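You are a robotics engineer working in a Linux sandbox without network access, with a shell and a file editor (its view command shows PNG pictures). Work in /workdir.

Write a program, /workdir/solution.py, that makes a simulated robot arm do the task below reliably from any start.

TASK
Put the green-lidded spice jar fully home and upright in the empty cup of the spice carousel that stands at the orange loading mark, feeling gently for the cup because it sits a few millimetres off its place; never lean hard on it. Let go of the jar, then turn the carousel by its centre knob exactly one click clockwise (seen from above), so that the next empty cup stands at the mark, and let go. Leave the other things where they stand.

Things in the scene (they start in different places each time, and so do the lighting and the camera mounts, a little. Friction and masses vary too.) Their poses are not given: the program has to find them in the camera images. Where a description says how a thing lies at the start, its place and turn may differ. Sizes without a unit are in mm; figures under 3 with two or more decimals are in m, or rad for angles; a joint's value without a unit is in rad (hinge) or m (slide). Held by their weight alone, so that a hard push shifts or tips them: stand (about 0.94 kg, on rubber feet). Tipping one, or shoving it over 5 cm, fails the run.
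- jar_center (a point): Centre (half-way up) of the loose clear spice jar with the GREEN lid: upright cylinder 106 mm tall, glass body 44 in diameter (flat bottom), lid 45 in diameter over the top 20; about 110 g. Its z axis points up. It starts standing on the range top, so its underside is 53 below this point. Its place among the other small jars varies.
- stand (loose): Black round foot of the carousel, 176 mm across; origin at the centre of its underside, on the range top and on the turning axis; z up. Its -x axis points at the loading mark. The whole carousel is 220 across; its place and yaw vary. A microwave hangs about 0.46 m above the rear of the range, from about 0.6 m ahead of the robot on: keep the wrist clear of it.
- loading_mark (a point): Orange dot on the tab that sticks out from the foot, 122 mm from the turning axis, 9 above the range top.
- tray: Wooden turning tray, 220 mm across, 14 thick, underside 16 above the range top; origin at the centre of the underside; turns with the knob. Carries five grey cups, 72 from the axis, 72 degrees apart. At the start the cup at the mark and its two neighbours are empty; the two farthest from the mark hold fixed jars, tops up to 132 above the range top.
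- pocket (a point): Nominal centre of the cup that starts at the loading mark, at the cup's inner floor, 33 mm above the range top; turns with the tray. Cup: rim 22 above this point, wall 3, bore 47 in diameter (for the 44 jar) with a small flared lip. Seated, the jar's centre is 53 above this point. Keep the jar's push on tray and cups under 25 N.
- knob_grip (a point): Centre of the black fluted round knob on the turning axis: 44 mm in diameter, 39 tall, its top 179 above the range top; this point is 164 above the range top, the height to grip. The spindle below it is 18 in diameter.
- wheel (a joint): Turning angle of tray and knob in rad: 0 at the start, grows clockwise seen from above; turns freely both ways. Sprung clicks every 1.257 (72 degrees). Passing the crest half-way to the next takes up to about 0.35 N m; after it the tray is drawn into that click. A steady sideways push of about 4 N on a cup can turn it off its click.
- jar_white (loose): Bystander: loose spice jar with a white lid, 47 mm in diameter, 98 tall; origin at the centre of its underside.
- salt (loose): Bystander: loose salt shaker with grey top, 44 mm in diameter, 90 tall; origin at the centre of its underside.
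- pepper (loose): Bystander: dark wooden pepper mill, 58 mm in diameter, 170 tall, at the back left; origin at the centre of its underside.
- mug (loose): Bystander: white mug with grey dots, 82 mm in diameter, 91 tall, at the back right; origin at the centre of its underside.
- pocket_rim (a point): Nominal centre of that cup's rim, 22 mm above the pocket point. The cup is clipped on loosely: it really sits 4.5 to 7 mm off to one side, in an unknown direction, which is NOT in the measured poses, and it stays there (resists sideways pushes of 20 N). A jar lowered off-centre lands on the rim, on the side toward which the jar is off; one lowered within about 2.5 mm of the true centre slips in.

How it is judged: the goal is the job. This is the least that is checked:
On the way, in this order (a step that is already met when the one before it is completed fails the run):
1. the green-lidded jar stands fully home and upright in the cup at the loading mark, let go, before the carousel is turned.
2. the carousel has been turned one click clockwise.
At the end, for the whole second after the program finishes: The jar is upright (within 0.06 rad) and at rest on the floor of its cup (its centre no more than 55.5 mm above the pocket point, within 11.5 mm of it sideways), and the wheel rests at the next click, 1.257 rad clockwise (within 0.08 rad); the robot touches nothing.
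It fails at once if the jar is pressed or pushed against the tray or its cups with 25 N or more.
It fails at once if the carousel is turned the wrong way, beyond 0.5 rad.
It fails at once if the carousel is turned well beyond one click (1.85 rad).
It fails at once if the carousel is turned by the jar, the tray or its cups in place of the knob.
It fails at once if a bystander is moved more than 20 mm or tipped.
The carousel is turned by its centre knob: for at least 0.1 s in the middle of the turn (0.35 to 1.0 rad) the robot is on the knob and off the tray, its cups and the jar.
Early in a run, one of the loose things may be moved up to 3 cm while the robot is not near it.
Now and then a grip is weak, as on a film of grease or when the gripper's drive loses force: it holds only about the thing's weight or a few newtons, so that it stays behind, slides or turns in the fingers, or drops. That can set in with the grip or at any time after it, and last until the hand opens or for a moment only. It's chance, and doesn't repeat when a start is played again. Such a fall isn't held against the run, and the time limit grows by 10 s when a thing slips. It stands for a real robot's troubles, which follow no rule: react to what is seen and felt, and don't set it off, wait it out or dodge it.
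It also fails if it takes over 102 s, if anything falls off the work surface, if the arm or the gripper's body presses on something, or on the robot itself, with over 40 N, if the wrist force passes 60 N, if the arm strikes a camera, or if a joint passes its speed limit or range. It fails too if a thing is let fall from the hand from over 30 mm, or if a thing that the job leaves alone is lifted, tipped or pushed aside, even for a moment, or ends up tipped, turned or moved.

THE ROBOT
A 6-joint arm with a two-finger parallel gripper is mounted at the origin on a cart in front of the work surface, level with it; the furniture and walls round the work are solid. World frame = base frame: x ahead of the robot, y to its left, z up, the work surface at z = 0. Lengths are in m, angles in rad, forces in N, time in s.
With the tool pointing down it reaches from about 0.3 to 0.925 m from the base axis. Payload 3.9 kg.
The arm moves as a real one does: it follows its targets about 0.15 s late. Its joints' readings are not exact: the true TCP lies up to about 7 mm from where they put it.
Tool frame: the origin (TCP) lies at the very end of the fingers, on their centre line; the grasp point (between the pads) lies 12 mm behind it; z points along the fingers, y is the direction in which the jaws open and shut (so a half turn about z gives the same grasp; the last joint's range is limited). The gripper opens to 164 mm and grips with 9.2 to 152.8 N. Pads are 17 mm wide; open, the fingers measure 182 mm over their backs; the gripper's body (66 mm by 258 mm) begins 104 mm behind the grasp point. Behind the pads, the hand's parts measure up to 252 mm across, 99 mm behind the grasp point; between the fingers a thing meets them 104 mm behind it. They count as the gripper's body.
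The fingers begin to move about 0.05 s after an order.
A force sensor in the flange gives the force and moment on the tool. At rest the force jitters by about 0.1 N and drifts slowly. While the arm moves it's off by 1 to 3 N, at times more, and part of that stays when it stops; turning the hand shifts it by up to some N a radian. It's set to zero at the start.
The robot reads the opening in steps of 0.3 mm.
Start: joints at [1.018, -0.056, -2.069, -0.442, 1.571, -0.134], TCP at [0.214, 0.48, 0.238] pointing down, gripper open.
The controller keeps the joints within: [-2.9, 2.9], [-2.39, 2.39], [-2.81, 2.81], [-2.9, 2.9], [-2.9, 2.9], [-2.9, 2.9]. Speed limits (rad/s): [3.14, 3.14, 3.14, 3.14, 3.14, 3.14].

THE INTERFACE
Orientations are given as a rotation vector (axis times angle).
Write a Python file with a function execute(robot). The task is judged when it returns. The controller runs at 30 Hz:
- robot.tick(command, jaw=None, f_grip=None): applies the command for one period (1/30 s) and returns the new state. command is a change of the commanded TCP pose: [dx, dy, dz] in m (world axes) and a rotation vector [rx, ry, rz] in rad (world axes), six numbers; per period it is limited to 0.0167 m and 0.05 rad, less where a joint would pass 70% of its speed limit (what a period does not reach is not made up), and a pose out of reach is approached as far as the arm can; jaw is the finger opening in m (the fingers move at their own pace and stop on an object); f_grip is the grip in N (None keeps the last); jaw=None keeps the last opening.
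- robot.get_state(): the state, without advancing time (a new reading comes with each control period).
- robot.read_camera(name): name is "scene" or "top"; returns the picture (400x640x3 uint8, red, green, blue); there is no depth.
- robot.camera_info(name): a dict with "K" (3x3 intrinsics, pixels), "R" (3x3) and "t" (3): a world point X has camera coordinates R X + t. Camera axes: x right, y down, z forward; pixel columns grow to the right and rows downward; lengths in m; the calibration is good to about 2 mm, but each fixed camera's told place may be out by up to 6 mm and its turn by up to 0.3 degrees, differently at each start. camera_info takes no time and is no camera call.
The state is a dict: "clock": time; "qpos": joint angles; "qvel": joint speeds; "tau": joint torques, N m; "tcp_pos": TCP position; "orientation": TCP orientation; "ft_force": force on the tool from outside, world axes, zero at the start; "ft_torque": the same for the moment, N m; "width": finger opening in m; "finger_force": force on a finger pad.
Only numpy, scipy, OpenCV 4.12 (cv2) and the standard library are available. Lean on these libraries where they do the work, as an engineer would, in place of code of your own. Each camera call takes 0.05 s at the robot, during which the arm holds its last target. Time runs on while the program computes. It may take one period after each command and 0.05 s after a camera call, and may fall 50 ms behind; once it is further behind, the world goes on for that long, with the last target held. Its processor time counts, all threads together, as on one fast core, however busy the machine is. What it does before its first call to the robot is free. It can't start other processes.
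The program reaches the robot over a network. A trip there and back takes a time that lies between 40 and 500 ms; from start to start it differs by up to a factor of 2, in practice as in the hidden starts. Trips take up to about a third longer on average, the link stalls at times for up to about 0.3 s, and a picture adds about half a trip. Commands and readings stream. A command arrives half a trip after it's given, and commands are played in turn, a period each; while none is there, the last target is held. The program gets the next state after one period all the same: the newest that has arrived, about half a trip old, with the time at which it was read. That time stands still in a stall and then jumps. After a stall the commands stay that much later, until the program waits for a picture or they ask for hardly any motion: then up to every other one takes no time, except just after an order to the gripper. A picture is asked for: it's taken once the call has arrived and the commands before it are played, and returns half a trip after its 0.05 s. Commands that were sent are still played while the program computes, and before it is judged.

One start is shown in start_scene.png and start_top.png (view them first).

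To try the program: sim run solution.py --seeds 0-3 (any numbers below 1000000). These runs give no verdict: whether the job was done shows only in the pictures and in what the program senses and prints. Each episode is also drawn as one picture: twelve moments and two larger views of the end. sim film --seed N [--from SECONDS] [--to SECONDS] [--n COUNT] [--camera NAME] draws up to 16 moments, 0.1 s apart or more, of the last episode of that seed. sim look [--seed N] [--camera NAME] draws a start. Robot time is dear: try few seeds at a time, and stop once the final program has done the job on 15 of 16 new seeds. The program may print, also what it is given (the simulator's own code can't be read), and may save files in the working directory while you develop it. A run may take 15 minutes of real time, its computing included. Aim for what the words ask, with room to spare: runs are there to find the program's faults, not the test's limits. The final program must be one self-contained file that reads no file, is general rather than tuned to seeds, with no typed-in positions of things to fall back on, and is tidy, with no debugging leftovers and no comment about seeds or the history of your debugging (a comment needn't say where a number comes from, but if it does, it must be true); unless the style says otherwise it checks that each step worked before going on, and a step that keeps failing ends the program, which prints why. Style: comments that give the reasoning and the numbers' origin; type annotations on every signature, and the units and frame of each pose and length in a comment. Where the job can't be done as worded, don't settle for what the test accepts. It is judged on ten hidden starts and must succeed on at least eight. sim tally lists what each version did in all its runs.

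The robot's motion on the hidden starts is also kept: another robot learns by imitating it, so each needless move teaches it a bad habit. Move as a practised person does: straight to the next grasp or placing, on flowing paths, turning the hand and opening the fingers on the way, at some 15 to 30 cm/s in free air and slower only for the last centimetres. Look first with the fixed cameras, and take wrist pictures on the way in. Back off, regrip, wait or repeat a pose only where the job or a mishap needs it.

View /workdir/start_scene.png

View /workdir/start_top.png

```bash
cd /workdir; ls -la; sim --help; sim run --help; sim look --help; sim film --help; nproc; python3 -V
```

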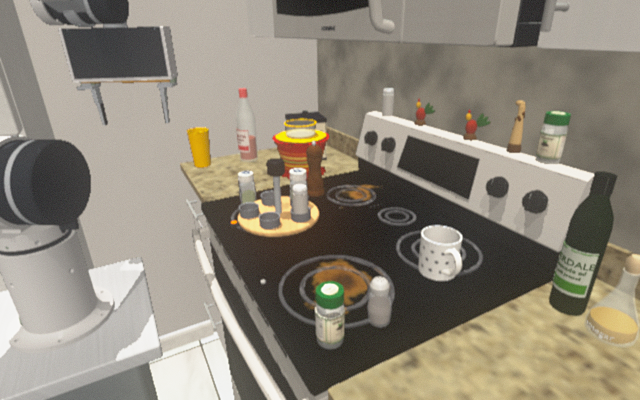

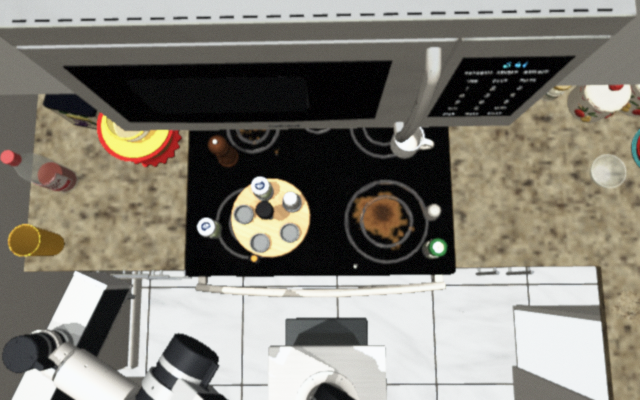

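```text
total 832
drwxr-xr-x  3 agent agent   4096 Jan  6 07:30 .
drwxr-xr-x 23 root  root    4096 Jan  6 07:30 ..
drwxr-xr-x  2 agent agent   4096 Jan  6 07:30 pics
-rw-r--r--  1 agent agent 435860 Jan  1  1970 start_scene.png
-rw-r--r--  1 agent agent 397902 Jan  1  1970 start_top.png
usage: sim [-h] {run,look,film,tally} ...

positional arguments:
  {run,look,film,tally}

options:
  -h, --help            show this help message and exit
usage: sim run [-h] [--seeds SEEDS] [--film] program

positional arguments:
  program

options:
  -h, --help     show this help message and exit
  --seeds SEEDS
  --film
usage: sim look [-h] [--seed SEED] [--camera CAMERA]

options:
  -h, --help       show this help message and exit
  --seed SEED
  --camera CAMERA
usage: sim film [-h] [--seed SEED] [--from START] [--to STOP] [--n N]
                [--camera CAMERA]

options:
  -h, --help       show this help message and exit
  --seed SEED
  --from START
  --to STOP
  --n N
  --camera CAMERA
4
Python 3.13.15
```

```bash
cd /workdir; for s in 0 1 2 3; do sim look --seed $s; done; ls -la pics; sim tally
```

```text
picture: /workdir/pics/look_1.png
picture: /workdir/pics/look_2.png
picture: /workdir/pics/look_3.png
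picture: /workdir/pics/look_4.png
total 1792
drwxr-xr-x 2 agent agent   4096 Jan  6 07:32 .
drwxr-xr-x 3 agent agent   4096 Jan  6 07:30 ..
-rw-r--r-- 1 agent agent 438535 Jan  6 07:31 look_1.png
-rw-r--r-- 1 agent agent 458122 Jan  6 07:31 look_2.png
-rw-r--r-- 1 agent agent 459814 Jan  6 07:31 look_3.png
-rw-r--r-- 1 agent agent 460941 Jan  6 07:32 look_4.png
no runs yet
```

```bash
cd /workdir; mkdir -p dev; cat > dev/probe.py <<'E'
import numpy as np, cv2, pickle, time
def execute(robot):
    s=robot.get_state(); print(s)
    d={}
    for n in ("scene","top"):
        d[n]=(robot.read_camera(n),robot.camera_info(n)); print(d[n][1], robot.get_state()['clock'])
    for n in ("wrist",):
        try: print(robot.camera_info(n))
        except Exception as e: print(e)
    import os,glob
    k=len(glob.glob('/workdir/dev/probe_*.pkl'))
    pickle.dump(d,open(f'/workdir/dev/probe_{k}.pkl','wb'))
    for i in range(40):
        s=robot.tick([0,0,0.004 if i<10 else 0,0,0,0]); print(i,round(s['clock'],3),np.round(s['tcp_pos'],4),np.round(s['ft_force'],2))
E
time sim run dev/probe.py --seeds 0; ls dev pics
```

```bash
cd /workdir; python3 -c "
import cv2,numpy as np
im=[cv2.imread(f'pics/look_{i}.png') for i in range(1,5)]
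print(im[0].shape)
cv2.imwrite('dev/a.png',np.vstack([np.hstack(im[:2]),np.hstack(im[2:])]))"
```

View /workdir/dev/a.png

```text
seed 0: ran (3.17 s)
  peaks (forces smoothed over 0.04 s; joint_speed as a share of its limit): {'wrist_N': 1.52, 'joint_speed': 0.11}
  printed:
    {'clock': 0.0, 'qpos': array([ 1.01778852, -0.05623909, -2.06893888, -0.44136848,  1.57080008,
           -0.1342303 ]), 'qvel': array([ 3.49268273e-04, -4.93358352e-04, -1.02132106e-03, -2.82978322e-04,
           -8.34146831e-05,  2.01871250e-04]), 'tau': array([ 3.96852174e-03, -3.14691688e+01,  3.33607069e+01, -7.84140841e+00,
           -1.20132961e-03,  2.17483609e-03]), 'tcp_pos': array([0.21344151, 0.47950371, 0.23835027]), 'orientation': array([ 2.63448539e+00,  1.71104493e+00, -7.62135919e-04]), 'ft_force': array([0., 0., 0.]), 'ft_torque': array([-4.06850435e-05, -5.72451560e-04,  3.46281902e-04]), 'finger_force': 0.0, 'width': 0.16398400000000002}
    {'K': array([[385.22238634,   0.        , 316.52554269],
           [  0.        , 385.22238634, 196.89300172],
           [  0.        ,   0.        ,   1.        ]]), 'R': array([[ 0.90182673, -0.43110077, -0.02933742],
           [-0.20050523, -0.35736356, -0.91218909],
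           [ 0.38276129,  0.82851881, -0.40871797]]), 't': array([-0.47181513,  0.21501765,  0.75504098])} 0.1417
    {'K': array([[506.00427301,   0.        , 313.63798047],
           [  0.        , 506.00427301, 202.81251123],
           [  0.        ,   0.        ,   1.        ]]), 'R': array([[ 0.00261313, -0.99999419,  0.0021872 ],
           [-0.98692524, -0.00293146, -0.16115202],
           [ 0.16115749, -0.0017375 , -0.98692717]]), 't': array([0.02785115, 0.56470259, 1.34284316])} 0.375
    cameras: scene, top
    0 0.45 [0.2135 0.4795 0.2384] [ 0.18 -0.23  0.19]
    1 0.483 [0.2134 0.4795 0.2384] [ 0.05 -0.49 -0.32]
    2 0.517 [0.2135 0.4795 0.2384] [ 0.27 -0.32 -0.04]
    3 0.558 [0.2135 0.4795 0.2384] [-0.46 -0.15 -1.01]
    4 0.583 [0.2134 0.4795 0.2387] [-0.62  0.26 -2.08]
    5 0.608 [0.2134 0.4795 0.2394] [ 0.06  0.03 -1.62]
    6 0.658 [0.2134 0.4794 0.2421] [-0.43  0.36 -1.67]
    7 0.692 [0.2134 0.4795 0.2448] [-1.35  0.59 -1.91]
    8 0.708 [0.2134 0.4795 0.2464] [-1.42 -0.19 -1.42]
    9 0.717 [0.2134 0.4795 0.2473] [-0.78  0.05 -2.02]
    10 0.792 [0.2136 0.4798 0.2553] [-0.6   1.11 -1.18]
    11 0.825 [0.2136 0.4799 0.259 ] [-0.82 -0.04 -0.47]
    12 0.842 [0.2137 0.4799 0.2608] [-0.36 -0.55 -0.03]
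    13 0.892 [0.2137 0.48   0.2659] [-0.4  -0.18 -1.36]
    14 0.917 [0.2137 0.48   0.2683] [-0.16 -0.2  -1.79]
    15 0.95 [0.2137 0.4799 0.2714] [-0.59 -0.96 -0.04]
    16 0.983 [0.2137 0.48   0.2741] [-0.24  0.06  0.34]
    17 1.008 [0.2138 0.4801 0.2756] [0.47 0.6  0.43]
    18 1.058 [0.2138 0.48   0.2774] [-0.22  0.53  0.25]
    19 1.075 [0.2137 0.48   0.2777] [-0.34  0.36  0.29]
    20 1.117 [0.2136 0.4798 0.278 ] [-0.34  0.47 -0.56]
    21 1.142 [0.2136 0.4797 0.2781] [ 0.03  0.25 -0.77]
    22 1.192 [0.2135 0.4796 0.2782] [-0.16  0.06 -0.64]
    23 1.208 [0.2135 0.4796 0.2782] [ 0.08  0.24 -0.83]
    24 1.258 [0.2135 0.4796 0.2782] [ 0.23  0.14 -0.71]
    25 1.283 [0.2135 0.4796 0.2783] [ 0.29  0.02 -0.64]
    26 1.317 [0.2135 0.4796 0.2783] [ 0.03  0.08 -0.79]
    27 1.358 [0.2135 0.4796 0.2783] [ 0.01  0.1  -0.73]
    28 1.392 [0.2135 0.4796 0.2783] [-0.29  0.1  -0.69]
    29 1.417 [0.2135 0.4796 0.2783] [ 0.12  0.41 -0.65]
    30 1.45 [0.2135 0.4796 0.2783] [ 0.08  0.23 -0.54]
    31 1.492 [0.2135 0.4796 0.2784] [ 0.15  0.12 -0.77]
    32 1.508 [0.2135 0.4796 0.2784] [ 0.45  0.38 -0.75]
    33 1.558 [0.2135 0.4796 0.2784] [-0.04  0.12 -0.86]
    34 1.583 [0.2135 0.4796 0.2784] [ 0.38  0.43 -0.48]
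    35 1.625 [0.2135 0.4796 0.2785] [ 0.13  0.2  -0.28]
    36 1.658 [0.2135 0.4796 0.2785] [ 0.41  0.29 -0.51]
    37 1.692 [0.2135 0.4796 0.2785] [ 0.25  0.32 -0.94]
    38 1.725 [0.2135 0.4796 0.2785] [ 0.13  0.49 -0.83]
    39 1.75 [0.2135 0.4796 0.2785] [ 0.72  0.39 -0.98]
seed 0 drawn, picture: /workdir/pics/film_1_0.png
1 run
dev:
probe.py
probe_0.pkl

pics:
film_1_0.png
look_1.png
look_2.png
look_3.png
look_4.png

real	0m9.029s
user	0m0.029s
sys	0m0.004s
```

```text
(400, 640, 3)
```

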